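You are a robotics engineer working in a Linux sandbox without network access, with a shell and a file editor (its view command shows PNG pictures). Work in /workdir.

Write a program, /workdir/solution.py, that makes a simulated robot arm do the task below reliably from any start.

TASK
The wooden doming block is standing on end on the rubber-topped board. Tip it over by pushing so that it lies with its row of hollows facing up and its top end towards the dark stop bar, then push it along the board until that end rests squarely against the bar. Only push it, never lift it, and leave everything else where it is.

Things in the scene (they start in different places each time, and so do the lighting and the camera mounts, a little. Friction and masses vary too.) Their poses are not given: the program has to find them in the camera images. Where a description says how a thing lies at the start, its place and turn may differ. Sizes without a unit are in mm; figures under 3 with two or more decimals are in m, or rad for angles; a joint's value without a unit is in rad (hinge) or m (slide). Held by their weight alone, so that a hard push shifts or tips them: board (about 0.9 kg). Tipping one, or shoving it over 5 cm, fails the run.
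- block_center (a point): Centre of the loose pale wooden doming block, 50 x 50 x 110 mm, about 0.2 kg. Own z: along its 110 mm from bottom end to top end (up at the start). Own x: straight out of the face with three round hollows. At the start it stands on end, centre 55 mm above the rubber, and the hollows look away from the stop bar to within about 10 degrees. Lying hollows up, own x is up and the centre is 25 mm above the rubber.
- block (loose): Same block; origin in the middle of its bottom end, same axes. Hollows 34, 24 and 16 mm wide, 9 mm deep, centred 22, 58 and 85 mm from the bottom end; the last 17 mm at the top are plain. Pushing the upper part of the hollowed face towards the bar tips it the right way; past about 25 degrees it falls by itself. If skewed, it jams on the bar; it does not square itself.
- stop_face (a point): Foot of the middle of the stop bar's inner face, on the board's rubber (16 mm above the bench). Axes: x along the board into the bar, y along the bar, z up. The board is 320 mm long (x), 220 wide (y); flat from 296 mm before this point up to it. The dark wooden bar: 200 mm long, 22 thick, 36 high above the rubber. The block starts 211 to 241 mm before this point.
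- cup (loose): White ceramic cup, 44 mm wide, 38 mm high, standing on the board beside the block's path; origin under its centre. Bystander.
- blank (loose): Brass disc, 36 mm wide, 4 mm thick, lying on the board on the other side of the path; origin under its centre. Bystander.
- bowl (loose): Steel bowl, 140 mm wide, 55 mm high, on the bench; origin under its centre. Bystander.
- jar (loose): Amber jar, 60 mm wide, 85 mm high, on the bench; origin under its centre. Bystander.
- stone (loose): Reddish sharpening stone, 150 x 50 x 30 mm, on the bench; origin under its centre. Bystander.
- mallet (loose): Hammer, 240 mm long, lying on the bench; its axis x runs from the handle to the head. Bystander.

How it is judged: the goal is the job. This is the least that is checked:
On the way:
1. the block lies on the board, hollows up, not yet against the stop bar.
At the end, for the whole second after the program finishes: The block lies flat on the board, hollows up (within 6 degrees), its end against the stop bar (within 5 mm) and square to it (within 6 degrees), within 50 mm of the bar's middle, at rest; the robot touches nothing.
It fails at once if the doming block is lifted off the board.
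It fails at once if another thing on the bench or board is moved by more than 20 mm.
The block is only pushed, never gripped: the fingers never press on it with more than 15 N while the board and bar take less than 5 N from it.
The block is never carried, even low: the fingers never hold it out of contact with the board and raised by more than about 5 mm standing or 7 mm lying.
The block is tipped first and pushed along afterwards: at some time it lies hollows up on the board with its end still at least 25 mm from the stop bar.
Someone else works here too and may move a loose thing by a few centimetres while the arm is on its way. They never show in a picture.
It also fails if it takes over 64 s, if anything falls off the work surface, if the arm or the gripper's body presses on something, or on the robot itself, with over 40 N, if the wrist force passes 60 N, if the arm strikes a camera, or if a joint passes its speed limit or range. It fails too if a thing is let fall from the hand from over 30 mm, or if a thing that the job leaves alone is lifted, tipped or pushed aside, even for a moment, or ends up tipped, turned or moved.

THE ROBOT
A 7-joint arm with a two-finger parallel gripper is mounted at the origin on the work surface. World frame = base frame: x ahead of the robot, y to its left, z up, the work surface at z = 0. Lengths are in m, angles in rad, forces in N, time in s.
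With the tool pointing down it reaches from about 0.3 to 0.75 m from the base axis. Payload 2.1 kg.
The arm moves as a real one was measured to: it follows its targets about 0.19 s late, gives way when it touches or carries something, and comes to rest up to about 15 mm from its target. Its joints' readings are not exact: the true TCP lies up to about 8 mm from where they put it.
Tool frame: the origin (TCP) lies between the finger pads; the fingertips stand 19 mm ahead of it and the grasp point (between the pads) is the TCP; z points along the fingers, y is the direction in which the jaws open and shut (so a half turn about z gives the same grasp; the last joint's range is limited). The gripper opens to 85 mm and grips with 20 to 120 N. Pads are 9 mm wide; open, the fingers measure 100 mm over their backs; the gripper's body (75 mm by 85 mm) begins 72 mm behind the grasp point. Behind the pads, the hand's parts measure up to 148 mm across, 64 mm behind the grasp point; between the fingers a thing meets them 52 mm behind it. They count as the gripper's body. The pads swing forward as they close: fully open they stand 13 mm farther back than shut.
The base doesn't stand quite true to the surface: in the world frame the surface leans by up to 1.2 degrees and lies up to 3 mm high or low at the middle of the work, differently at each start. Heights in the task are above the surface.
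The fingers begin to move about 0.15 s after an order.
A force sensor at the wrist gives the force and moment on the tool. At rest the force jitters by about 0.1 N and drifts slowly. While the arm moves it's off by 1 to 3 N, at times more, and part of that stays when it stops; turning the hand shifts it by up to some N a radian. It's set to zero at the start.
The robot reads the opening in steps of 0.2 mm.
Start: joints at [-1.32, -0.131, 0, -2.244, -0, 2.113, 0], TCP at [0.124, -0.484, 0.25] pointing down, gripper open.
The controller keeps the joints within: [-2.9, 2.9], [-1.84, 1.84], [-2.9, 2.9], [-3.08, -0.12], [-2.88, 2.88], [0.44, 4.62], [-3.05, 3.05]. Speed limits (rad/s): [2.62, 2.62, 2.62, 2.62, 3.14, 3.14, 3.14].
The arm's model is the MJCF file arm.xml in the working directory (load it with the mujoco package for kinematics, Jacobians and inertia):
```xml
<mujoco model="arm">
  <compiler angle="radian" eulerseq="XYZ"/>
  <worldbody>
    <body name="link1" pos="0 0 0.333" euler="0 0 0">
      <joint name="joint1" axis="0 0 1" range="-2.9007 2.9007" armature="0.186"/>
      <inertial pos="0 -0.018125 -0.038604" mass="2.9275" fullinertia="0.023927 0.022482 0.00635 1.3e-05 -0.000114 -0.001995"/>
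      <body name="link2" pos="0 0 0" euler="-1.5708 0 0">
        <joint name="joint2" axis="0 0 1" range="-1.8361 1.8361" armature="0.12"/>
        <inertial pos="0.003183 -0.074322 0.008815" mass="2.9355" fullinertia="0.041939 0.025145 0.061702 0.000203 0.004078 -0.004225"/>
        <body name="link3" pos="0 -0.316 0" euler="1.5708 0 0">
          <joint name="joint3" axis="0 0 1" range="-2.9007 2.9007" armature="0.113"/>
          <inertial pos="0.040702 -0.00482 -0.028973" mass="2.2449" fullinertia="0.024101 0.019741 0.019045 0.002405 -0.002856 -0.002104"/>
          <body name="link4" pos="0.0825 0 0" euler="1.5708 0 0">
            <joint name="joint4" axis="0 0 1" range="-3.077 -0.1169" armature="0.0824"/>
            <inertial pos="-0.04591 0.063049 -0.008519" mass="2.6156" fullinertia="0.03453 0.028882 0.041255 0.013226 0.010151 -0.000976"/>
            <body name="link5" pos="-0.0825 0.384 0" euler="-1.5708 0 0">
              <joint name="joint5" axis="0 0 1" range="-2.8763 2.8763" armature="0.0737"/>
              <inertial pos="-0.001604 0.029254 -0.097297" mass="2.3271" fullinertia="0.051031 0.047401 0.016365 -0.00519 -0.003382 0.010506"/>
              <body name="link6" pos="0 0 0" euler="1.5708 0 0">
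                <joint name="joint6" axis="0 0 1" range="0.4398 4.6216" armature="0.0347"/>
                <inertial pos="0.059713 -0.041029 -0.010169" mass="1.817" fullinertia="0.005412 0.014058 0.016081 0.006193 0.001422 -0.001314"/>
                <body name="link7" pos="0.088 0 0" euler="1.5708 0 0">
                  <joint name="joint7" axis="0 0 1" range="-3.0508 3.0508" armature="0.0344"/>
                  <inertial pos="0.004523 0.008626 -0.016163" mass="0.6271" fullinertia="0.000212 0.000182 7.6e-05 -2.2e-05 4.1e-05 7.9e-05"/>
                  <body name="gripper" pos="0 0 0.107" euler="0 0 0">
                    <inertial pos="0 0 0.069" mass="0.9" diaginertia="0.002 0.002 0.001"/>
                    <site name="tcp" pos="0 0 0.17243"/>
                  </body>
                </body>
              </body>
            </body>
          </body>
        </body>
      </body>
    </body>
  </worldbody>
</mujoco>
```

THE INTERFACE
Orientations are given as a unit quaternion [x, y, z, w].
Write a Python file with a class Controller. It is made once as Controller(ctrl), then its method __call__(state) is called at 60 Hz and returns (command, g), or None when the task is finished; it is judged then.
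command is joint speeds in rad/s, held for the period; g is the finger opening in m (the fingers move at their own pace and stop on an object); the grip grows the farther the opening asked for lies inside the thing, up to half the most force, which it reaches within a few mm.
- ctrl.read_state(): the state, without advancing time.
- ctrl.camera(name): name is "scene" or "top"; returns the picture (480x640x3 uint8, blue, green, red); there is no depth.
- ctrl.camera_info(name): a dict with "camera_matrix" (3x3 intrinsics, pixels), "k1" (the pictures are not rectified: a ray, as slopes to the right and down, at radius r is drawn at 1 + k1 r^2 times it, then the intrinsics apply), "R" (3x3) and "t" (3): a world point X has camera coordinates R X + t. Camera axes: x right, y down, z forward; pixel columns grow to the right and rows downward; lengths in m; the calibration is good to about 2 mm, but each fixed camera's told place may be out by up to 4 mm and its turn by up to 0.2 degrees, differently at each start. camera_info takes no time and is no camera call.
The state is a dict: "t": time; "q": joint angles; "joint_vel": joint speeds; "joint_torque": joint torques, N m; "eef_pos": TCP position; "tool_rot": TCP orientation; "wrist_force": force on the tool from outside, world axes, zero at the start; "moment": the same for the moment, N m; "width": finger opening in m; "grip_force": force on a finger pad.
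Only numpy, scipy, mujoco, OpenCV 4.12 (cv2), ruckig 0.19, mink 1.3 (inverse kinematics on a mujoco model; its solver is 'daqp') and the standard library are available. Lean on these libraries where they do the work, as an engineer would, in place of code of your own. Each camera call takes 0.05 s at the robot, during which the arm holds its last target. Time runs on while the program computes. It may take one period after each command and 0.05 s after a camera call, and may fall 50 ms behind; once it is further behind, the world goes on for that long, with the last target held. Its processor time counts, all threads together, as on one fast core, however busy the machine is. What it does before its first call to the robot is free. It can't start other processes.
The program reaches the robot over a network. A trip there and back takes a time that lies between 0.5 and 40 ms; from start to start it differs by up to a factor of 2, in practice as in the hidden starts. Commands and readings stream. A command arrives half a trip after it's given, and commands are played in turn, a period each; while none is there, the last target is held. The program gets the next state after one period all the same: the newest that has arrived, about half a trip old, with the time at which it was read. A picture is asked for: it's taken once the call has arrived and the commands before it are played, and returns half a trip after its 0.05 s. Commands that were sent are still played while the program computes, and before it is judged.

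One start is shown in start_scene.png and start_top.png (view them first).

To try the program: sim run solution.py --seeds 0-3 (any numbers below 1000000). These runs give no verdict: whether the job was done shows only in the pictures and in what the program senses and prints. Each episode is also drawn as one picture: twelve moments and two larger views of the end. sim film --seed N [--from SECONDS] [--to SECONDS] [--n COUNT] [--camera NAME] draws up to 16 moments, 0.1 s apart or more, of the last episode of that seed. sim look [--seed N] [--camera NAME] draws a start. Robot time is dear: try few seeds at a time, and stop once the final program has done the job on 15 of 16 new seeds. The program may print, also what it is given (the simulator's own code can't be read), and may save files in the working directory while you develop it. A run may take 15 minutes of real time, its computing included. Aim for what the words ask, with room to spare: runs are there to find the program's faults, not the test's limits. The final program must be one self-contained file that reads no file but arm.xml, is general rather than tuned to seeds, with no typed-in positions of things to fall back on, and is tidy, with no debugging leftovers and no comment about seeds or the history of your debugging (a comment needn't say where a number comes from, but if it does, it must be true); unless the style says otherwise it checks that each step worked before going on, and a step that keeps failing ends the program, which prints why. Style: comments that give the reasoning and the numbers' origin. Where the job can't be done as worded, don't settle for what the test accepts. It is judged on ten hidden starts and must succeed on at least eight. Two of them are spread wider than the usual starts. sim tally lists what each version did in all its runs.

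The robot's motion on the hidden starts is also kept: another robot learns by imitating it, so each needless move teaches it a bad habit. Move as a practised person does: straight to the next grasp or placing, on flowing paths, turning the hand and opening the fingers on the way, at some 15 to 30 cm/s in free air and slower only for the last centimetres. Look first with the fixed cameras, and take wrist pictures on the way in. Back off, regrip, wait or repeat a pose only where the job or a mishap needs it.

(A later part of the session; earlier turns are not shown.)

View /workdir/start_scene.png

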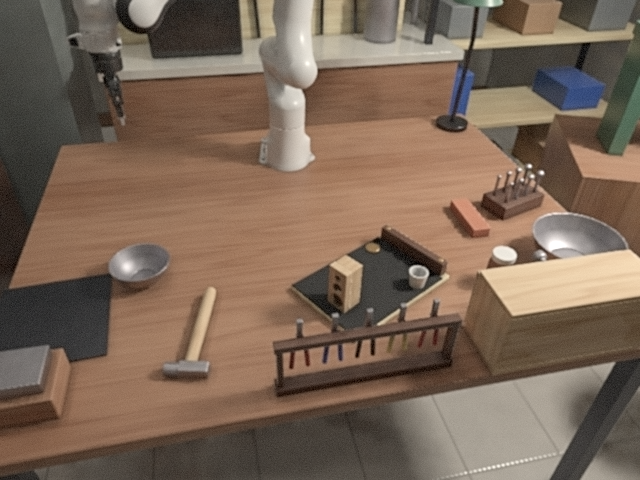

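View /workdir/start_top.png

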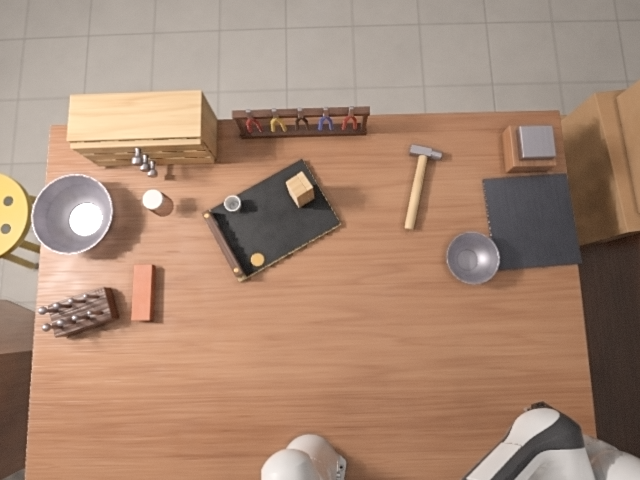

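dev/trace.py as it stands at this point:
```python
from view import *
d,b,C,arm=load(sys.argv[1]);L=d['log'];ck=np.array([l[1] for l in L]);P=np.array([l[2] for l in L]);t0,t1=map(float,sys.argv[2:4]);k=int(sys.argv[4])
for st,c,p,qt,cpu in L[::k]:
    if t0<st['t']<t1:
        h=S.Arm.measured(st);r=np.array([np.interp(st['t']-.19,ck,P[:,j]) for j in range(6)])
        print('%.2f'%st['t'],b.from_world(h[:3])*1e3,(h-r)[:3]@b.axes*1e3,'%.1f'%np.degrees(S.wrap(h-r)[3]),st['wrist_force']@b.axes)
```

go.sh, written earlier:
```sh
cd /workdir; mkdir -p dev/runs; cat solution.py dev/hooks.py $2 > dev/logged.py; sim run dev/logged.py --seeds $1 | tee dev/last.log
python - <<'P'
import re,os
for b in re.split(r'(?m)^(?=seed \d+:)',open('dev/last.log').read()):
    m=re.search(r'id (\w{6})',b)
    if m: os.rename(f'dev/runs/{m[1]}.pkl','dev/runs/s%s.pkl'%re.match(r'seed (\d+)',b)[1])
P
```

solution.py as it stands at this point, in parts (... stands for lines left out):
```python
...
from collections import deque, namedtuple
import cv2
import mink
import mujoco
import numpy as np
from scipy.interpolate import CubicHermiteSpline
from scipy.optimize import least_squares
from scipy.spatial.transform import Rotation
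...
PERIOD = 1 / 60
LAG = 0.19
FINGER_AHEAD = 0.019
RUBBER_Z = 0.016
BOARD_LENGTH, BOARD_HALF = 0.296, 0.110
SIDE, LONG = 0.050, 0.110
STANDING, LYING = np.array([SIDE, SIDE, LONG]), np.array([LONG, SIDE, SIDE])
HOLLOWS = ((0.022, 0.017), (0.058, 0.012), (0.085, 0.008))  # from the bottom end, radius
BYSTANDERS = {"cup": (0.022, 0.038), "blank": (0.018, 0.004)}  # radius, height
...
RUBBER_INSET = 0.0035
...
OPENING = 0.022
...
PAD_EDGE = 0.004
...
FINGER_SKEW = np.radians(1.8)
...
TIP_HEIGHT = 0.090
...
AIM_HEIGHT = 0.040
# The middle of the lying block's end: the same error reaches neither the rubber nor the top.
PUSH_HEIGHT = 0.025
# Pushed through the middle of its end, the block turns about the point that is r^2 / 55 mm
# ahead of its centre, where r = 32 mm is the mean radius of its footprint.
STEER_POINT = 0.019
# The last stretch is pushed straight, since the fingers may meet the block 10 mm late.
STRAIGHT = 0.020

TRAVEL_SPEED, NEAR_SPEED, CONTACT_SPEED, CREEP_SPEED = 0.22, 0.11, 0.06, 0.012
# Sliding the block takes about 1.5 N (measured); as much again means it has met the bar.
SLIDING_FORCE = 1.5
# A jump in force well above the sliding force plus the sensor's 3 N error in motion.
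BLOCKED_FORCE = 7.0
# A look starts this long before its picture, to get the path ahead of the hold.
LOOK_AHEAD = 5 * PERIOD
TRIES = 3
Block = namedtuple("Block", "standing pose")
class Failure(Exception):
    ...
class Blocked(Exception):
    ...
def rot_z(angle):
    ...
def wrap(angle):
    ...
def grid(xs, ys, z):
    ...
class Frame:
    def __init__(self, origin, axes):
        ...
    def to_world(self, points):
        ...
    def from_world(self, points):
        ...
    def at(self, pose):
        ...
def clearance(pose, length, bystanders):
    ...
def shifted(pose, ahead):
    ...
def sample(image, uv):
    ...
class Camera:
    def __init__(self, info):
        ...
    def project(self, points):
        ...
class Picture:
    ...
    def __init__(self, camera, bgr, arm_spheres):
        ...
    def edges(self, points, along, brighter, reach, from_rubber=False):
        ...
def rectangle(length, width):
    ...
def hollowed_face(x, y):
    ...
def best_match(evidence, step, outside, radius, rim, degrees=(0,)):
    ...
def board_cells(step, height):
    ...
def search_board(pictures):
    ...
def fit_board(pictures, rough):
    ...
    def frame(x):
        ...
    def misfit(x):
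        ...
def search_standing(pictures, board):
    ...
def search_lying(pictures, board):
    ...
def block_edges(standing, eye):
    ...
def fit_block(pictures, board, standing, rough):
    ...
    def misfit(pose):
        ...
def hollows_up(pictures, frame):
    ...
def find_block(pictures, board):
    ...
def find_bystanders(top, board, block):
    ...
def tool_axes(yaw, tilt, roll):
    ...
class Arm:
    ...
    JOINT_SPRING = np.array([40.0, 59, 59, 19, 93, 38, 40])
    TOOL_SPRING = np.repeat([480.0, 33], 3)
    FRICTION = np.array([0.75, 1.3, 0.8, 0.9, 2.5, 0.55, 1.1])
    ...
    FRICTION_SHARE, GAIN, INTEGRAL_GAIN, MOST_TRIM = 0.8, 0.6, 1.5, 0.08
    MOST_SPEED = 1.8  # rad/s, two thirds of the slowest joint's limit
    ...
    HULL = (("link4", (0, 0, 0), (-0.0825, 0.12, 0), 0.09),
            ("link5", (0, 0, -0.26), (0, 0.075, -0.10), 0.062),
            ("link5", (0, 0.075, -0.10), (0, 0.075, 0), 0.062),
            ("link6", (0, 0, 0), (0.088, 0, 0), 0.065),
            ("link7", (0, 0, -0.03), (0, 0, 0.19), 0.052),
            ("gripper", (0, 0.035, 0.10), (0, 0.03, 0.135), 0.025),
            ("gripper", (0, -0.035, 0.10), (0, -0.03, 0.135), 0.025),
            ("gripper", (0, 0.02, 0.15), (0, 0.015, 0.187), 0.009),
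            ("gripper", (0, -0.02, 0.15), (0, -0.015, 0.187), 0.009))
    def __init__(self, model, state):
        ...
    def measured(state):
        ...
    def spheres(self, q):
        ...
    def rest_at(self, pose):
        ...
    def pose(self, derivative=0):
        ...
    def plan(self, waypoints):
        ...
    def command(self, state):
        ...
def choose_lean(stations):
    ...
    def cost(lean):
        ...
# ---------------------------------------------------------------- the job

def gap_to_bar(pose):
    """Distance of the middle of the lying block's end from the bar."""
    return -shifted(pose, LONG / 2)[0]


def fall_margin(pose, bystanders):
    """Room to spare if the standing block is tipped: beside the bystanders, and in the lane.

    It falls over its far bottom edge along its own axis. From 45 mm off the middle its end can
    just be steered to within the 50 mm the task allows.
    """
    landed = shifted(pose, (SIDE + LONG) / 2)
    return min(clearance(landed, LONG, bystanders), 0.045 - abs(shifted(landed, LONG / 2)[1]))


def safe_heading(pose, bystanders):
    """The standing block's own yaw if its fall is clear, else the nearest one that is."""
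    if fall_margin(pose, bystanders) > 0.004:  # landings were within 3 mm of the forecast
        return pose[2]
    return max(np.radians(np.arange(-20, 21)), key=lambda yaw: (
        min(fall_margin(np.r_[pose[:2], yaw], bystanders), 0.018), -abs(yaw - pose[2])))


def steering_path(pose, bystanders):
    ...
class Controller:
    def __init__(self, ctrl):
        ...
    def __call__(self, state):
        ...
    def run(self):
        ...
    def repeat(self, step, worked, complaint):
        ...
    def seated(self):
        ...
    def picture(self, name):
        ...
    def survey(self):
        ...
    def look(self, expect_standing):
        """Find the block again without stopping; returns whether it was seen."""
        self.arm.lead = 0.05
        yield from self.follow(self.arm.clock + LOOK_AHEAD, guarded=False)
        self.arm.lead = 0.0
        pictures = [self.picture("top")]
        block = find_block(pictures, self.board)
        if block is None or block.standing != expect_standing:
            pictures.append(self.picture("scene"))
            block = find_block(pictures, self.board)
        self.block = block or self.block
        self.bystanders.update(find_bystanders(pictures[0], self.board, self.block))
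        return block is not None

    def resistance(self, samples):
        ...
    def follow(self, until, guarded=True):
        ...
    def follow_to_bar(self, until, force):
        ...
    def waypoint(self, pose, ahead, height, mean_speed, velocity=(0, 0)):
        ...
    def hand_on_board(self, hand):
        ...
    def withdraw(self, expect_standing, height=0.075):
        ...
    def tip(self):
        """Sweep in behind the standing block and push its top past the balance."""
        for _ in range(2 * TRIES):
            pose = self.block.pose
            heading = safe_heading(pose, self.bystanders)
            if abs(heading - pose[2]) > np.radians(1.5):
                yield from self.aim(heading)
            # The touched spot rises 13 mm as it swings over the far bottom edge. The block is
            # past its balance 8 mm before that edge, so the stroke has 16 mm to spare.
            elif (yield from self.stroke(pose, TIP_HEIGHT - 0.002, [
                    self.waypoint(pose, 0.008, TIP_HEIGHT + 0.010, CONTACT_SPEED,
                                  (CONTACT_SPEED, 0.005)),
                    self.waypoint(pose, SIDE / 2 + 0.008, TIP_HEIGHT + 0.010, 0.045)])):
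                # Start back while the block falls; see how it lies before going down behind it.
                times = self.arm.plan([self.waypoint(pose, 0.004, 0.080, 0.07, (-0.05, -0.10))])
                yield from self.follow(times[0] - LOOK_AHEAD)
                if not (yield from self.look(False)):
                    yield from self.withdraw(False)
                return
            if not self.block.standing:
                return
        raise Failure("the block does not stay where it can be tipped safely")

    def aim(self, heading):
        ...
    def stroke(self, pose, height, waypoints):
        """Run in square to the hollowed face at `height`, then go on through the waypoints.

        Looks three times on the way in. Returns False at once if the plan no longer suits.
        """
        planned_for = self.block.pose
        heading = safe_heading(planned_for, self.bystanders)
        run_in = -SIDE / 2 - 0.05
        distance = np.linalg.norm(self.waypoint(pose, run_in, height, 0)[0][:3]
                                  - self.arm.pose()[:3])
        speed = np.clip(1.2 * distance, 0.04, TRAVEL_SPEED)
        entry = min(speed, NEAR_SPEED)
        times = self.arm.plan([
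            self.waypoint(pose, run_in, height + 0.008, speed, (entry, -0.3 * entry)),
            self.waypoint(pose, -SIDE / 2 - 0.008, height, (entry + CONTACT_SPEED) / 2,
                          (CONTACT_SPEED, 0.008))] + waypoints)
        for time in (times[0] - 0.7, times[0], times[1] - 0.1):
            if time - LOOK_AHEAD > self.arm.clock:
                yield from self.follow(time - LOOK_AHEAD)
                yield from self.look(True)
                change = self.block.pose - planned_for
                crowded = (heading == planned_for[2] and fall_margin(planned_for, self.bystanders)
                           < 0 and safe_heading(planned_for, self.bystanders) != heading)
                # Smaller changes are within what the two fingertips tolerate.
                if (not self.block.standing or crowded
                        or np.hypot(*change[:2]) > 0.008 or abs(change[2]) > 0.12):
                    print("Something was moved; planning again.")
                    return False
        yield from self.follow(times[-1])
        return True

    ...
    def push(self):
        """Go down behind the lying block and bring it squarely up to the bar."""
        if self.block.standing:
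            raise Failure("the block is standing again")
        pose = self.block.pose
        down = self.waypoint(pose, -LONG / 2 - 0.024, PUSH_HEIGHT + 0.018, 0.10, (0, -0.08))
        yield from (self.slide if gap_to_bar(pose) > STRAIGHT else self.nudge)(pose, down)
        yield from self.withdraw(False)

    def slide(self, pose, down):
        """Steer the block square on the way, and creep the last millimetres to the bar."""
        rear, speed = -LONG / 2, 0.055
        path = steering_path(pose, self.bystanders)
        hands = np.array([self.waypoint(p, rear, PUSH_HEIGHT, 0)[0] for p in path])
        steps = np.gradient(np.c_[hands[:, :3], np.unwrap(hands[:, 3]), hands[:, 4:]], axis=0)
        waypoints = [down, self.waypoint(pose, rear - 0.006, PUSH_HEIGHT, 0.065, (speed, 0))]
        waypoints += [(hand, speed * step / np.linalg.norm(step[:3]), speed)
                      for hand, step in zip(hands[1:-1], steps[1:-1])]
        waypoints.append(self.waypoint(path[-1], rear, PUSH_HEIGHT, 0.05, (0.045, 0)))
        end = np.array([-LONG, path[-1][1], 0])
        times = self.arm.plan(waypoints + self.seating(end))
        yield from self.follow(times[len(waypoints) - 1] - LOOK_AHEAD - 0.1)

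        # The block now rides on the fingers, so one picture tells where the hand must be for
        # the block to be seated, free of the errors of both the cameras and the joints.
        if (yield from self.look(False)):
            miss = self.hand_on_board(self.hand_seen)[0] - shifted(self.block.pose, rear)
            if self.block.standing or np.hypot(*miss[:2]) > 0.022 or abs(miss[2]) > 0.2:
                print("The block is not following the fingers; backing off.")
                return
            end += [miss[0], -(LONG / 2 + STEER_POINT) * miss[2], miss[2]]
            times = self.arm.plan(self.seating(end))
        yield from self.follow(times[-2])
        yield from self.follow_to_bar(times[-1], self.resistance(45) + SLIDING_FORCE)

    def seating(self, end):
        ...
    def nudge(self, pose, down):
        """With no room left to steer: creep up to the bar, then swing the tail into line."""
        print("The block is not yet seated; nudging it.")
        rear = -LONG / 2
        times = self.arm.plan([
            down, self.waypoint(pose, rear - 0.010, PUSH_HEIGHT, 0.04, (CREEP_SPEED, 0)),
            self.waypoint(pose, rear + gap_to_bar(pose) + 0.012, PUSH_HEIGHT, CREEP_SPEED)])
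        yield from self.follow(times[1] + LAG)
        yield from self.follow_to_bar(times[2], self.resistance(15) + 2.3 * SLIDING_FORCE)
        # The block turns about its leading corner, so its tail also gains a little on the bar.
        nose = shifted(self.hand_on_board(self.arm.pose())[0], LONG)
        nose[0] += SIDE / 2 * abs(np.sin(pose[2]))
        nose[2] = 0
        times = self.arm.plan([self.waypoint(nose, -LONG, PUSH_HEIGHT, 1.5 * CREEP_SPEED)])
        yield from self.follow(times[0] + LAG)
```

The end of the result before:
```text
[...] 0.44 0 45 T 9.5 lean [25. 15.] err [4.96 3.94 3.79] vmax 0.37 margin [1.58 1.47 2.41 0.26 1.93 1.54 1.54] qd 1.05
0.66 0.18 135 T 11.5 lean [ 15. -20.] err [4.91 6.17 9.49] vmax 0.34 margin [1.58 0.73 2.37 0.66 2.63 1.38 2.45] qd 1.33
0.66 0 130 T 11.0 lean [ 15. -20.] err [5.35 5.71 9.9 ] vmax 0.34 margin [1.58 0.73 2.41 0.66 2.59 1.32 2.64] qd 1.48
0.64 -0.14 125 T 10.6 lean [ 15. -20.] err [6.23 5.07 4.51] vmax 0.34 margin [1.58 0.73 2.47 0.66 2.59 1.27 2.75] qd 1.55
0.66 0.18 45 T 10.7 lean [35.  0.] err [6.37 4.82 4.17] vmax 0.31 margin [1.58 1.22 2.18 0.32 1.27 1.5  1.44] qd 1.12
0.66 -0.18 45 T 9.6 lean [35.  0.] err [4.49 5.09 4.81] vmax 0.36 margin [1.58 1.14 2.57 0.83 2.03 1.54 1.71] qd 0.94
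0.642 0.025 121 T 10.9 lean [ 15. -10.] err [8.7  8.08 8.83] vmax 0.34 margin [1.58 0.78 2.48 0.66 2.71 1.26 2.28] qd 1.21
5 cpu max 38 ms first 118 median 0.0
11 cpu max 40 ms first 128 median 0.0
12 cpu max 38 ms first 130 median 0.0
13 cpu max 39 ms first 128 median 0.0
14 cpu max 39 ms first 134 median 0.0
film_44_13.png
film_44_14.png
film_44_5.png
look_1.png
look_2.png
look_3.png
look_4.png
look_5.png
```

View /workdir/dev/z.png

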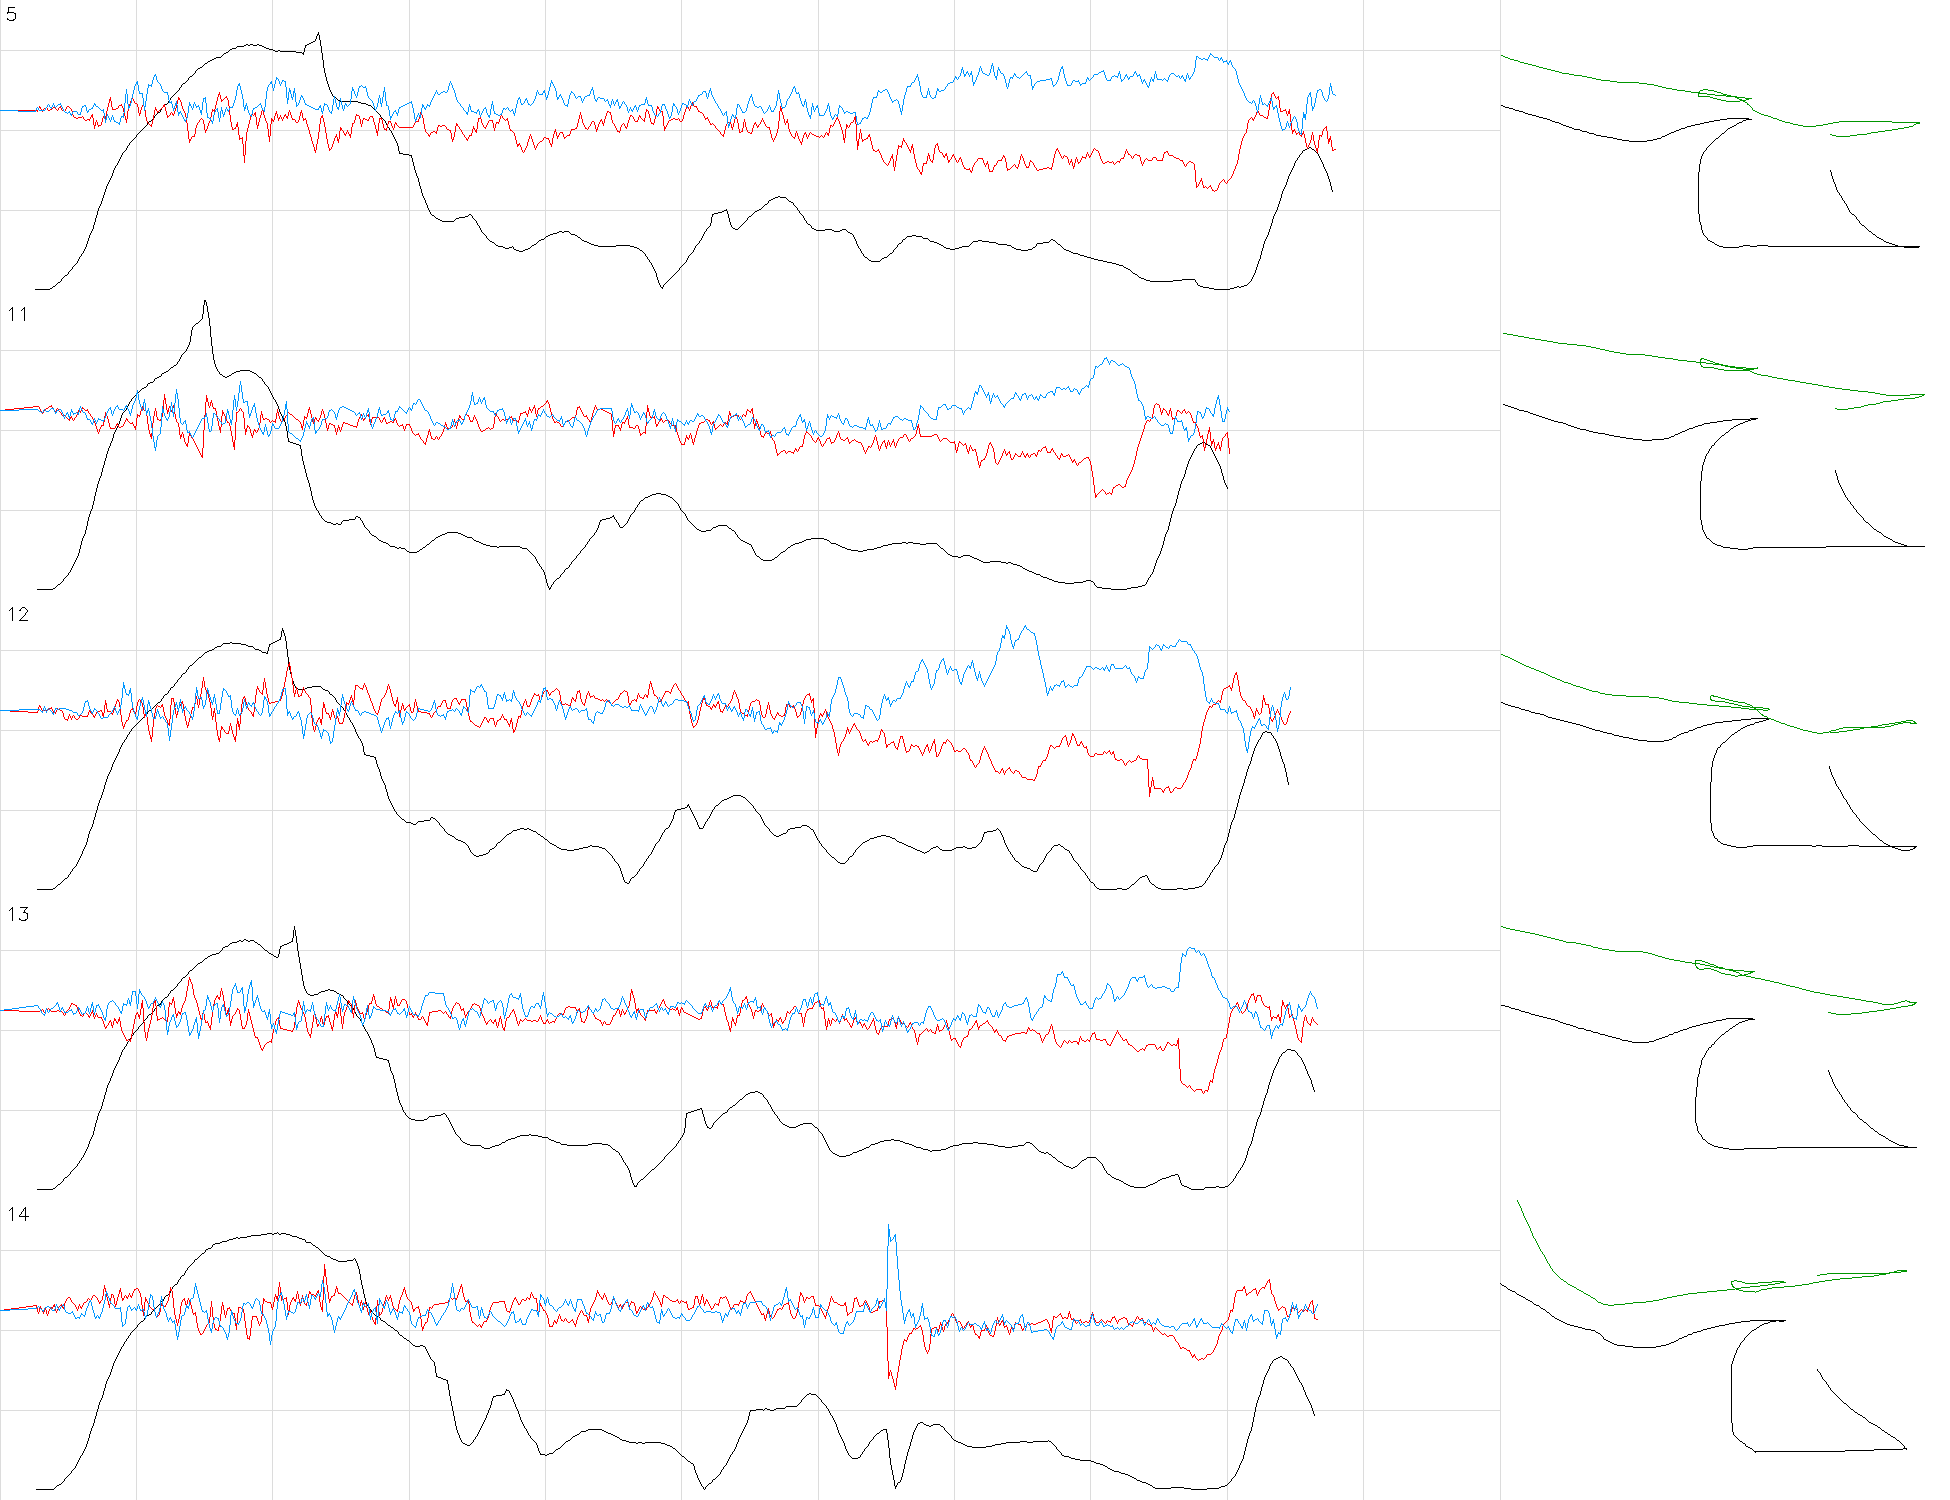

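```bash
cd /workdir; python - <<'E'
s=open('solution.py').read()
s=s.replace("self.arm.lead = 0.05","self.arm.lead = 0.035").replace("= 0.22, 0.11, 0.06, 0.012","= 0.21, 0.11, 0.06, 0.012")
s=s.replace('''        down = self.waypoint(pose, -LONG / 2 - 0.024, PUSH_HEIGHT + 0.018, 0.10, (0, -0.08))
''','''        # Level out well before the block: pads that meet it going down wedge it on the rubber.
        down = self.waypoint(pose, -LONG / 2 - 0.029, PUSH_HEIGHT + 0.016, 0.105, (0, -0.08))
''')
s=s.replace('''        waypoints = [down, self.waypoint(pose, rear - 0.006, PUSH_HEIGHT, 0.065, (speed, 0))]
''','''        waypoints = [down, self.waypoint(pose, rear - 0.015, PUSH_HEIGHT, 0.062, (speed, 0)),
                     self.waypoint(pose, rear - 0.003, PUSH_HEIGHT, speed, (speed, 0))]
''')
s=s.replace("self.waypoint(pose, rear - 0.010, PUSH_HEIGHT, 0.04, (CREEP_SPEED, 0))","self.waypoint(pose, rear - 0.012, PUSH_HEIGHT, 0.04, (CREEP_SPEED, 0))")
s=s.replace("self.waypoint(pose, 0.004, 0.080, 0.07, (-0.05, -0.10))","self.waypoint(pose, 0.002, 0.080, 0.075, (-0.05, -0.10))")
s=s.replace('''        heading = safe_heading(planned_for, self.bystanders)
        run_in''','''        least_margin = min(fall_margin(planned_for, self.bystanders) - 0.008, 0.004)
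        run_in''')
s=s.replace('''                crowded = (heading == planned_for[2] and fall_margin(planned_for, self.bystanders)
                           < 0 and safe_heading(planned_for, self.bystanders) != heading)
''','''                crowded = fall_margin(planned_for, self.bystanders) < least_margin
''')
s=s.replace('''    if fall_margin(pose, bystanders) > 0.004:  # landings were within 3 mm of the forecast
        return pose[2]
''','''    # Turning it pushes it up to 20 mm along, and it must still land 25 mm short of the bar.
    if fall_margin(pose, bystanders) > FALL_MARGIN or gap_to_bar(landing(pose)) < 0.045:
        return pose[2]
''')
s=s.replace("- 0.008, 0.004)","- 0.008, FALL_MARGIN)")
a=s.index("def fall_margin");b=s.index("def safe_heading")
s=s[:a]+'''def landing(pose):
    """Where the standing block will lie: it falls over its far bottom edge, along its own axis."""
    return shifted(pose, (SIDE + LONG) / 2)


def fall_margin(pose, bystanders):
    """Room to spare if the standing block is tipped: beside the bystanders, and in the lane.

    With its end landing 45 mm off the middle it still finishes within the 50 mm allowed.
    """
    landed = landing(pose)
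    return min(clearance(landed, LONG, bystanders), 0.045 - abs(shifted(landed, LONG / 2)[1]))


'''+s[b:]
s=s.replace("STRAIGHT = 0.020\n","STRAIGHT = 0.020\n# Measured: the block's end lands within about 3 mm of the forecast.\nFALL_MARGIN = 0.004\n")
s=s.replace('''                yield from self.aim(heading)
''','''                yield from self.aim(heading)
            elif clearance(landing(pose), LONG, self.bystanders) < -FALL_MARGIN:
                raise Failure("the block cannot be tipped without hitting the cup or the disc")
''')
open('solution.py','w').write(s)
E
cat > dev/inj_move.py <<'E'

_L = Controller
class Controller(_L):
    """Reports a false block pose for the first looks, which is what a real move looks like."""
    def _fake(s):
        k = int(abs(s.cameras['top'].t[0]) * 1e6) % 4
        n, off = [(1, [0, .03, 0]), (2, [-.02, -.025, .1]), (2, [.03, 0, 0]), (3, [-.01, .02, 0])][k]
        if len(s._looks) <= n:
            s.block = Block(True, s.block.pose + np.array(off) * [1, -np.sign(s.block.pose[1] + .135 * s.block.pose[2]) * np.sign(off[1]) if off[1] else 0, 1]); print('   faked', off)
    def survey(s): super().survey(); s._fake()
    def look(s, st):
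        ok = yield from super().look(st); s._fake(); return ok
E
cat > dev/inj_aim.py <<'E'

_fb = find_bystanders
_fake = {}
def find_bystanders(top, board, block):
    """Puts an imaginary cup 12 mm into the fall, on the side the block points to."""
    if not _fake:
        side = np.sign(block.pose[1] + .135 * block.pose[2]); f = landing(block.pose)
        _fake['cup'] = f[:2] + rot_z(f[2])[:2, :2] @ [.035, side * .035]
    return dict(_fake)
E
cat > dev/inj_skew.py <<'E'

_L = Controller
class Controller(_L):
    """Spoils the first push: it ends skewed by 9 degrees."""
    def seating(s, end):
        k = 1 if int(abs(s.cameras['top'].t[0]) * 1e6) % 2 else -1
        return super().seating(end + [-.009, -k * .074 * .16, k * .16])
E
F='grep -v -e drawn -e id.[0-9a-f]'
bash dev/go.sh 15-17 dev/inj_move.py | $F; bash dev/go.sh 18-20 dev/inj_aim.py | $F; bash dev/go.sh 21-22 dev/inj_skew.py | $F
```

```text
seed 15: ran (12.02 s, 0.18 s of it while the program computed)
  peaks (forces smoothed over 0.04 s; joint_speed as a share of its limit): {'wrist_N': 4.65, 'joint_speed': 0.25}
  printed:
    0.12 S  [-224.   -10.6   -2.5] hand [-746.6   79.4   43.9] 223 clr 15 2
       faked [-0.01, 0.02, 0]
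    1.82 S  [-224.   -10.6   -2.4] hand [-491.1   37.8   15. ] 150 clr 15 2
       faked [-0.01, 0.02, 0]
    2.53 S  [-224.   -10.6   -2.3] hand [-328.6   16.2   -1.2] 102 clr 15 2
       faked [-0.01, 0.02, 0]
    2.92 S  [-223.9  -10.5   -2.5] hand [-286.9   12.7   -2.7] 90 clr 15 2
    Something was moved; planning again.
    3.07 S  [-223.9  -10.6   -2.4] hand [-273.7   12.2   -2.6] 88 clr 15 2
    3.77 S  [-223.9  -10.5   -2.4] hand [-300.6   -6.2   -3.1] 96 clr 15 2
    4.52 S  [-223.9  -10.6   -2.5] hand [-271.3   -7.3   -2.5] 88 clr 15 2
    6.38 L  [-142.9  -14.1   -2.8] hand [-207.9  -13.8   -3. ] 95 clr 15 2
    8.55 L  [-88.8 -16.5  -0.6] hand [-144.1  -16.2   -0.6] 25 clr 13 2
    9.63 bar felt hand-end -0.8 force 3.4 lean [35.  0.]
    10.67 L  [-54.8 -16.4   0.6] hand [-164.2  -22.6   -0. ] 73 clr 14 2
    Done: gap -0.2 mm, skew 0.6 degrees, -16 mm from the bar's middle.
seed 16: ran (12.35 s, 0.19 s of it while the program computed)
  peaks (forces smoothed over 0.04 s; joint_speed as a share of its limit): {'wrist_N': 5.62, 'joint_speed': 0.17}
  printed:
    0.12 S  [-220.9  -13.8    7. ] hand [-788.5  256.5   23.1] 211 clr 28 2
       faked [-0.02, -0.025, 0.1]
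    2.40 S  [-220.9  -13.7    6.6] hand [-466.7    9.8   15.5] 136 clr 27 2
       faked [-0.02, -0.025, 0.1]
    3.10 S  [-221.2  -13.8    7.1] hand [-332.2  -55.    13.1] 100 clr 28 2
    Something was moved; planning again.
    3.25 S  [-221.1  -13.8    7.2] hand [-314.8  -57.9   12.9] 97 clr 28 2
    3.93 S  [-220.9  -13.7    6.6] hand [-299.7  -28.7    7.7] 97 clr 27 2
    4.65 S  [-221.1  -13.8    7.2] hand [-268.8  -19.5    7.2] 89 clr 28 2
    6.51 L  [-144.5   -5.8    6.1] hand [-206.4  -11.1    6.7] 95 clr 28 2
    8.72 L  [-88.   -0.6   1.4] hand [-145.1   -3.6    1.4] 25 clr 31 2
    9.96 bar felt hand-end 0.5 force 3.4 lean [35.  0.]
    10.99 L  [-54.6   2.8  -0.2] hand [-163.4   -7.2   -0.4] 74 clr 40 2
    Done: gap -0.4 mm, skew -0.2 degrees, 3 mm from the bar's middle.
seed 17: ran (12.12 s, 0.18 s of it while the program computed)
  peaks (forces smoothed over 0.04 s; joint_speed as a share of its limit): {'wrist_N': 4.39, 'joint_speed': 0.37}
  printed:
    0.12 S  [-234.5   -2.1    2.3] hand [-585.1  415.7   21.5] 221 clr 42 2
       faked [-0.02, -0.025, 0.1]
    2.17 S  [-234.5   -2.1    2.1] hand [-436.6   83.5   12. ] 141 clr 42 2
       faked [-0.02, -0.025, 0.1]
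    2.87 S  [-234.5   -2.     2.1] hand [-347.3  -32.     8.2] 96 clr 42 2
    Something was moved; planning again.
    3.02 S  [-234.5   -2.1    2. ] hand [-332.4  -38.3    8.5] 93 clr 42 2
    3.69 S  [-234.5   -2.1    2.4] hand [-317.   -10.4    3. ] 98 clr 42 2
    4.41 S  [-234.5   -2.1    2.3] hand [-282.8   -3.9    2.1] 88 clr 42 2
    6.28 L  [-156.5   -0.2    1.4] hand [-218.2    0.2    1.7] 96 clr 44 2
    8.69 L  [-83.9   5.    0.6] hand [-142.8    0.8    0.4] 24 clr 42 2
    9.72 bar felt hand-end 0.0 force 2.6 lean [35.  0.]
    10.76 L  [-55.1   6.2   0.4] hand [-168.6   -0.8   -0.8] 75 clr 43 2
    Done: gap 0.1 mm, skew 0.4 degrees, 6 mm from the bar's middle.
3 run
seed 18: ran (13.53 s, 0.18 s of it while the program computed)
  peaks (forces smoothed over 0.04 s; joint_speed as a share of its limit): {'wrist_N': 7.61, 'joint_speed': 0.32}
  printed:
    0.12 S  [-211.8    2.6    1.4] hand [-814.5   81.4   41.3] 223 clr -12 1
    The block would fall too far to one side; turning it first.
    2.31 S  [-211.8    2.6    1.2] hand [-453.7   44.4    1.4] 104 clr -12 1
    3.00 S  [-211.8    2.6    1.3] hand [-306.6   28.1  -12.3] 55 clr -12 1
    3.40 S  [-211.8    2.6    1.4] hand [-264.3   15.9  -13.4] 43 clr -12 1
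    5.15 S  [-199.1   -3.7   -6.8] hand [-281.3   13.   -13.1] 87 clr 9 1
    5.62 S  [-199.    -3.7   -6.5] hand [-281.1   14.2   -9.5] 96 clr 8 1
    6.38 S  [-198.9   -3.7   -6.9] hand [-247.1    4.8   -6.3] 89 clr 9 1
    8.24 L  [-121.8  -13.1   -6.6] hand [-183.7   -7.6   -7.2] 93 clr 9 1
    10.04 L  [-89.7 -20.1  -0.2] hand [-146.1  -19.1   -0.9] 25 clr 13 1
    11.16 bar felt hand-end -0.1 force 3.1 lean [35.  0.]
    12.18 L  [-54.7 -18.   -0.6] hand [-163.3  -21.1   -0.5] 72 clr 11 1
    Done: gap -0.3 mm, skew -0.6 degrees, -18 mm from the bar's middle.
seed 19: ran (13.95 s, 0.18 s of it while the program computed)
  peaks (forces smoothed over 0.04 s; joint_speed as a share of its limit): {'wrist_N': 5.23, 'joint_speed': 0.29}
  printed:
    0.12 S  [-232.     8.    -0.4] hand [-851.9  146.7   42.5] 217 clr -12 1
    The block would fall too far to one side; turning it first.
    2.40 S  [-232.1    8.    -0.8] hand [-473.5   67.9   -0.5] 101 clr -11 1
    3.10 S  [-232.     8.    -0.5] hand [-327.3   39.1  -14.2] 54 clr -12 1
    3.50 S  [-232.     7.9   -0.5] hand [-284.9   23.8  -15.2] 42 clr -12 1
    5.25 S  [-220.3    0.8   -6.5] hand [-301.3   21.   -15.1] 88 clr 6 1
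    5.78 S  [-220.3    0.8   -6.3] hand [-301.8   18.7   -9.7] 97 clr 6 1
    6.53 S  [-220.4    0.7   -6.5] hand [-267.8    8.5   -6.4] 90 clr 6 1
    8.40 L  [-140.7   -7.9   -5.9] hand [-204.8   -3.3   -6.9] 93 clr 5 1
    10.54 L  [-87.3 -12.3   1.1] hand [-142.9  -12.2    0.4] 26 clr 8 1
    11.56 bar felt hand-end -0.5 force 3.8 lean [35.  0.]
    12.59 L  [-55.   -9.9  -0.1] hand [-164.3  -15.9   -1. ] 74 clr 6 1
    Done: gap 0.0 mm, skew -0.1 degrees, -10 mm from the bar's middle.
seed 20: ran (14.04 s, 0.19 s of it while the program computed)
  peaks (forces smoothed over 0.04 s; joint_speed as a share of its limit): {'wrist_N': 2.48, 'joint_speed': 0.17}
  printed:
    0.12 S  [-228.3  -12.3    8.7] hand [-656.9  489.9   11. ] 208 clr -12 1
    The block would fall too far to one side; turning it first.
    2.62 S  [-228.3  -12.3    8.9] hand [-419.3  104.5   -3. ] 94 clr -12 1
    3.33 S  [-228.3  -12.3    9.1] hand [-319.2    3.2   -6.7] 51 clr -13 1
    3.73 S  [-228.3  -12.3    8.9] hand [-280.6  -10.    -7.1] 41 clr -12 1
    5.47 S  [-215.7  -14.1   -1.7] hand [-300.3   -6.7   -7.5] 90 clr 10 1
    5.86 S  [-215.7  -14.    -1.8] hand [-296.1   -3.9   -4.9] 95 clr 10 1
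    6.61 S  [-215.7  -13.8   -1.5] hand [-265.4  -10.9   -1.3] 90 clr 9 1
    8.47 L  [-137.5  -15.5   -1.8] hand [-200.5  -13.5   -2. ] 95 clr 9 1
    10.54 L  [-89.4 -14.3   0.3] hand [-144.8  -17.1   -0.1] 24 clr 7 1
    11.64 bar felt hand-end -0.4 force 3.0 lean [35.  0.]
    12.68 L  [-55.2 -13.5   0.3] hand [-166.1  -18.4   -1. ] 75 clr 8 1
    Done: gap 0.2 mm, skew 0.3 degrees, -13 mm from the bar's middle.
3 run
seed 21: ran (14.45 s, 0.18 s of it while the program computed)
  peaks (forces smoothed over 0.04 s; joint_speed as a share of its limit): {'wrist_N': 6.03, 'joint_speed': 0.22}
  printed:
    0.12 S  [-221.3   14.6   -6.4] hand [-734.9  187.    40.9] 203 clr 44 2
    1.90 S  [-221.3   14.6   -6.4] hand [-473.2   81.2   10.5] 143 clr 45 2
    2.60 S  [-221.3   14.6   -6.5] hand [-316.7   28.6   -5.1] 102 clr 44 2
    3.02 S  [-221.3   14.6   -6.5] hand [-272.    20.5   -6.6] 90 clr 44 2
    4.88 L  [-144.     4.9   -7.2] hand [-206.5   10.6   -6.9] 94 clr 46 2
    7.10 L  [-84.8  -2.3  -1.7] hand [-143.7   -0.4   -1.5] 25 clr 30 2
    7.78 bar felt hand-end -1.5 force 1.8 lean [35.  0.]
    8.82 L  [-63.5  -5.1   5.9] hand [-180.   -29.     9.3] 74 clr 29 2
    The block is not yet seated; nudging it.
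    11.18 bar felt hand-end 7.1 force 3.2 lean [35.  0.]
    13.08 L  [-46.2  -4.4  -0.8] hand [-164.9   -2.4   -0.3] 74 clr 31 2
    Done: gap -8.8 mm, skew -0.8 degrees, -4 mm from the bar's middle.
seed 22: ran (15.3 s, 0.17 s of it while the program computed)
  peaks (forces smoothed over 0.04 s; joint_speed as a share of its limit): {'wrist_N': 3.86, 'joint_speed': 0.44}
  printed:
    0.12 S  [-227.    15.2    5.4] hand [-400.   476.1    2.1] 206 clr 9 2
    1.97 S  [-227.1   15.2    5.4] hand [-364.9  151.8    4.3] 140 clr 9 2
    2.67 S  [-227.1   15.2    5.5] hand [-316.6   13.7    5.3] 94 clr 9 2
    3.06 S  [-227.2   15.2    5.3] hand [-289.5    2.2    5.2] 83 clr 9 2
    4.92 L  [-148.2   23.3    5.1] hand [-208.8   18.2    5. ] 97 clr 9 2
    7.21 L  [-81.9  29.4   0.1] hand [-143.7   26.4   -0.1] 24 clr 8 2
    8.71 NOT FELT hand-end 3.9 force 2.4 lean [35.  0.]
    9.74 L  [-60.2  25.6   7.7] hand [-178.6    6.     9.3] 73 clr 17 2
    The block is not yet seated; nudging it.
    11.84 bar felt hand-end 6.8 force 3.5 lean [35.  0.]
    13.94 L  [-45.6  32.6  -2. ] hand [-165.4   31.7   -0.3] 74 clr 3 2
    Done: gap -9.3 mm, skew -2.0 degrees, 33 mm from the bar's middle.
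2 run
```

```bash
cd /workdir; python dev/trace.py 21 10.2 12.6 5; echo; python dev/trace.py 22 10.9 13.4 5; echo;  python dev/trace.py 18 3.3 4.8 4
```

```text
10.23 [-131.1  -10.    24.7] [ 0.3  2.1 -0.3] 0.3 [ 0.2 -0.2  0.2]
10.32 [-131.1  -10.2   24.8] [-0.8  1.8 -0.2] 0.3 [0.2 0.1 0.1]
10.40 [-130.8  -10.3   24.9] [-1.7  1.6 -0.1] 0.2 [ 0.1 -0.2  0.2]
10.48 [-129.9  -10.2   25.2] [-2.   1.5  0.2] 0.2 [-0.3 -0.1  0.3]
10.57 [-128.3  -10.1   25.4] [-1.7  1.5  0.4] 0.2 [ 0.2 -0.1 -0.3]
10.65 [-126.8  -10.1   25.5] [-1.4  1.4  0.5] 0.2 [-0.9 -0.3  0.6]
10.73 [-125.9  -10.2   25.5] [-1.9  1.1  0.5] 0.1 [-1.1 -0.   0.9]
10.82 [-125.3  -10.3   25.5] [-2.6  0.9  0.5] 0.1 [-1.5 -0.2  0.9]
10.90 [-124.7  -10.2   25.5] [-3.3  0.9  0.5] 0.1 [-1.4 -0.1  0.6]
10.98 [-123.5  -10.    25.5] [-3.4  0.9  0.5] 0.1 [-1.4  0.1  0.7]
11.07 [-121.9   -9.9   25.5] [-3.2  0.9  0.5] 0.1 [-1.4 -0.1  0.9]
11.15 [-120.    -9.7   25.5] [-2.6  1.   0.5] 0.1 [-3.5  0.1  1.1]
11.23 [-119.6   -9.8   25.4] [-3.4  0.7  0.4] 0.0 [-4.3  1.   1.8]
11.32 [-119.5   -9.9   25.5] [-4.6  0.5  0.5] -0.0 [-4.5  1.3  1.5]
11.40 [-118.9  -10.    25.5] [-5.2  0.2  0.5] -0.2 [-4.1  1.   1.2]
11.48 [-117.4  -10.3   25.4] [-4.7 -1.   0.4] -0.3 [-5.   1.5  2.4]
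11.57 [-115.3  -10.7   25.4] [-3.1 -3.   0.4] -0.2 [-4.7  0.8  3.7]
11.65 [-113.3  -10.8   25.4] [-1.4 -5.1  0.4] -0.1 [-4.6  0.   3.1]
11.73 [-112.3  -10.5   25.5] [-0.5 -7.   0.5] -0.0 [-4.5 -1.1  3.3]
11.82 [-112.    -9.1   25.5] [-0.2 -7.6  0.5] -0.1 [-2.8 -1.6  3. ]
11.90 [-110.5   -5.3   25.3] [ 1.4 -5.6  0.3] 0.1 [-1.9 -0.7  1.2]
11.98 [-109.5   -2.1   24.7] [ 2.5 -3.4 -0.3] 0.4 [-1.8 -0.8  2.2]
12.07 [-109.5   -1.6   24.7] [ 2.5 -3.1 -0.3] 0.4 [-1.  -1.4  1. ]
12.15 [-109.5   -1.5   24.6] [ 2.5 -3.  -0.4] 0.4 [-1.  -1.2  1. ]
12.23 [-109.9   -0.9   24.1] [ 2.1 -2.4 -0.9] 0.4 [ 0.4 -0.4  0.7]
12.32 [-111.     0.9   22.8] [ 2.2 -0.5 -2. ] 0.3 [ 0.6 -0.4 -0. ]
12.40 [-113.5    2.    21.9] [ 3.4  0.5 -2.4] 0.2 [ 0.8 -0.4 -0. ]
12.48 [-118.2    1.1   22.4] [ 4.6 -0.3 -2.6] -0.2 [ 1.   0.3 -0.1]
12.57 [-125.2   -0.5   24.7] [ 5.7 -1.9 -2.8] -0.5 [ 1.3 -0.4 -0.3]

10.91 [-132.4   17.    26.1] [-1.1  1.   1.1] 0.4 [ 0.1  0.6 -0.1]
10.99 [-129.8   17.6   25. ] [ 0.3  1.4 -0. ] 0.5 [ 0.3  0.2 -0.5]
11.07 [-128.1   17.9   24. ] [ 1.   1.6 -1. ] 0.4 [ 0.6 -0.2 -0.1]
11.16 [-127.3   18.1   23.6] [ 0.7  1.6 -1.4] 0.3 [ 0.2 -0.1  0.2]
11.24 [-126.9   18.    23.9] [-0.1  1.4 -1.1] 0.2 [ 0.1  0.3 -0.2]
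11.32 [-126.7   17.9   24.3] [-1.1  1.1 -0.7] 0.2 [-0.5  0.1 -0.5]
11.41 [-126.5   17.9   24.3] [-2.1  0.9 -0.7] 0.2 [-0.9 -0.  -0.3]
11.49 [-125.7   18.    24.3] [-2.6  0.9 -0.7] 0.1 [-1.2 -0.  -0.7]
11.57 [-124.2   18.2   24.3] [-2.4  0.9 -0.7] 0.1 [-1.1  0.  -1.1]
11.66 [-123.2   18.2   24.2] [-2.7  0.7 -0.8] 0.1 [-2.7  0.2  0.3]
11.74 [-123.1   18.3   24.4] [-4.   0.7 -0.6] 0.1 [-2.9  0.  -0.7]
11.82 [-123.    18.4   24.3] [-5.2  0.6 -0.7] 0.0 [-3.9 -0.3 -0.2]
11.91 [-122.5   18.6   24.4] [-6.   0.6 -0.6] 0.0 [-4.1  0.2  0. ]
11.99 [-121.    18.8   24.4] [-5.7  0.6 -0.6] -0.1 [-3.4  0.4 -0.7]
12.07 [-118.7   18.7   24.3] [-4.7  0.3 -0.7] -0.3 [-3.4  0.5 -0.2]
12.16 [-116.6   18.8   24.2] [-3.5 -0.6 -0.8] -0.3 [-3.2 -0.7 -0.1]
12.24 [-115.    19.3   24.2] [-2.6 -1.5 -0.8] -0.1 [-3.4 -0.1 -0.5]
12.32 [-114.2   20.7   24.2] [-2.2 -2.  -0.8] 0.0 [-3.7 -0.  -0.3]
12.41 [-113.9   23.    24.2] [-2.1 -1.8 -0.8] 0.1 [-2.9  0.6 -0.9]
12.49 [-113.5   25.7   24.2] [-1.7 -1.2 -0.8] 0.1 [-2.4  1.   0.1]
12.57 [-113.    28.4   24.2] [-1.1 -0.6 -0.8] 0.0 [-1.5  0.4  0.3]
12.66 [-112.5   30.8   24.2] [-0.5 -0.1 -0.8] -0.0 [-2.   0.2 -0.7]
12.74 [-112.1   32.8   24.2] [ 0.1  0.5 -0.8] 0.0 [-2.   0.3 -0.4]
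12.82 [-111.8   34.6   24.4] [ 0.5  1.3 -0.6] 0.2 [-1.5  0.9 -1. ]
12.91 [-111.8   34.7   24.5] [ 0.5  1.1 -0.5] 0.4 [-1.5  0.  -1.3]
12.99 [-111.8   34.7   24.5] [ 0.5  1.1 -0.5] 0.4 [-1.2  0.2 -1. ]
13.07 [-111.9   34.7   24.5] [ 0.4  1.1 -0.5] 0.4 [-1.   0.1 -1.3]
13.16 [-112.2   34.9   24.5] [ 0.8  1.3 -0.3] 0.3 [ 0.1  0.  -0.4]
13.24 [-113.3   34.7   24.8] [2.9 1.1 0.4] 0.2 [-0.1 -0.1 -0.5]
13.32 [-116.5   33.8   26.1] [5.3 0.2 1.3] 0.0 [ 1.1 -0.   0.2]

3.32 [-272.7   18.1   44.3] [-1.9  1.9  1.5] -0.4 [ 0.7 -0.3  0.9]
3.45 [-260.9   15.    41.1] [-0.8  1.3  0.6] -0.2 [ 1.4 -0.5  0.7]
3.52 [-256.1   14.2   39.7] [-0.8  1.6 -0.1] -0.1 [ 1.1 -0.4  0.3]
3.58 [-252.3   13.4   38.9] [-1.3  1.7 -0.9] 0.0 [1.3 0.1 0.7]
3.65 [-248.7   12.2   38.6] [-1.8  1.5 -1.5] 0.1 [ 0.8 -0.5  0.5]
3.72 [-245.6   11.    38.7] [-2.3  1.1 -1.8] 0.1 [-0.1  0.6  0.9]
3.78 [-243.2   10.2   38.9] [-3.1  1.1 -1.8] 0.1 [-0.6  0.2  0.5]
3.85 [-240.6    9.7   39.1] [-3.3  1.3 -1.6] 0.1 [0.1 0.7 0.9]
3.92 [-237.7    9.5   39.4] [-2.9  1.6 -1.3] 0.1 [-0.4  0.8  0.1]
3.98 [-235.     9.4   39.5] [-2.2  1.9 -1.1] 0.1 [-0.1  0.5  0.2]
4.05 [-232.7    9.1   39.5] [-1.6  2.  -0.9] 0.2 [0.6 0.8 0.2]
4.12 [-231.2    8.7   39.4] [-1.4  1.9 -0.9] 0.3 [0.5 0.6 0.3]
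4.18 [-230.6    8.4   39.2] [-1.6  1.9 -1. ] 0.3 [0.1 0.5 0.3]
4.25 [-230.6    8.4   39.1] [-2.1  2.  -1. ] 0.3 [-0.1  0.4  0.2]
4.32 [-231.1    8.2   39.1] [-2.7  1.7 -0.9] 0.2 [ 0.8 -0.5  0.3]
4.38 [-232.1    7.6   39. ] [-2.6  0.9 -0.7] 0.1 [ 0.9 -0.2  0.2]
4.45 [-234.     6.7   39. ] [-1.8 -0.6 -0.4] -0.2 [ 1.1 -0.3 -0.1]
4.52 [-236.8    5.3   39.1] [-0.5 -3.  -0.5] -0.5 [ 1.4 -0.   0.5]
4.58 [-240.6    4.4   39.6] [ 1.3 -5.1 -1.1] -0.6 [ 2.2 -0.7  0.5]
4.65 [-245.6    4.7   41.1] [ 2.9 -6.4 -2.2] -0.5 [ 1.9 -1.1 -0.3]
4.72 [-252.2    5.7   44.1] [ 3.4 -7.  -3.9] -0.3 [ 0.9 -1.  -0.6]
4.78 [-259.8    6.9   48.8] [ 2.5 -7.4 -5.4] -0.1 [-0.  -0.9 -1.4]
```

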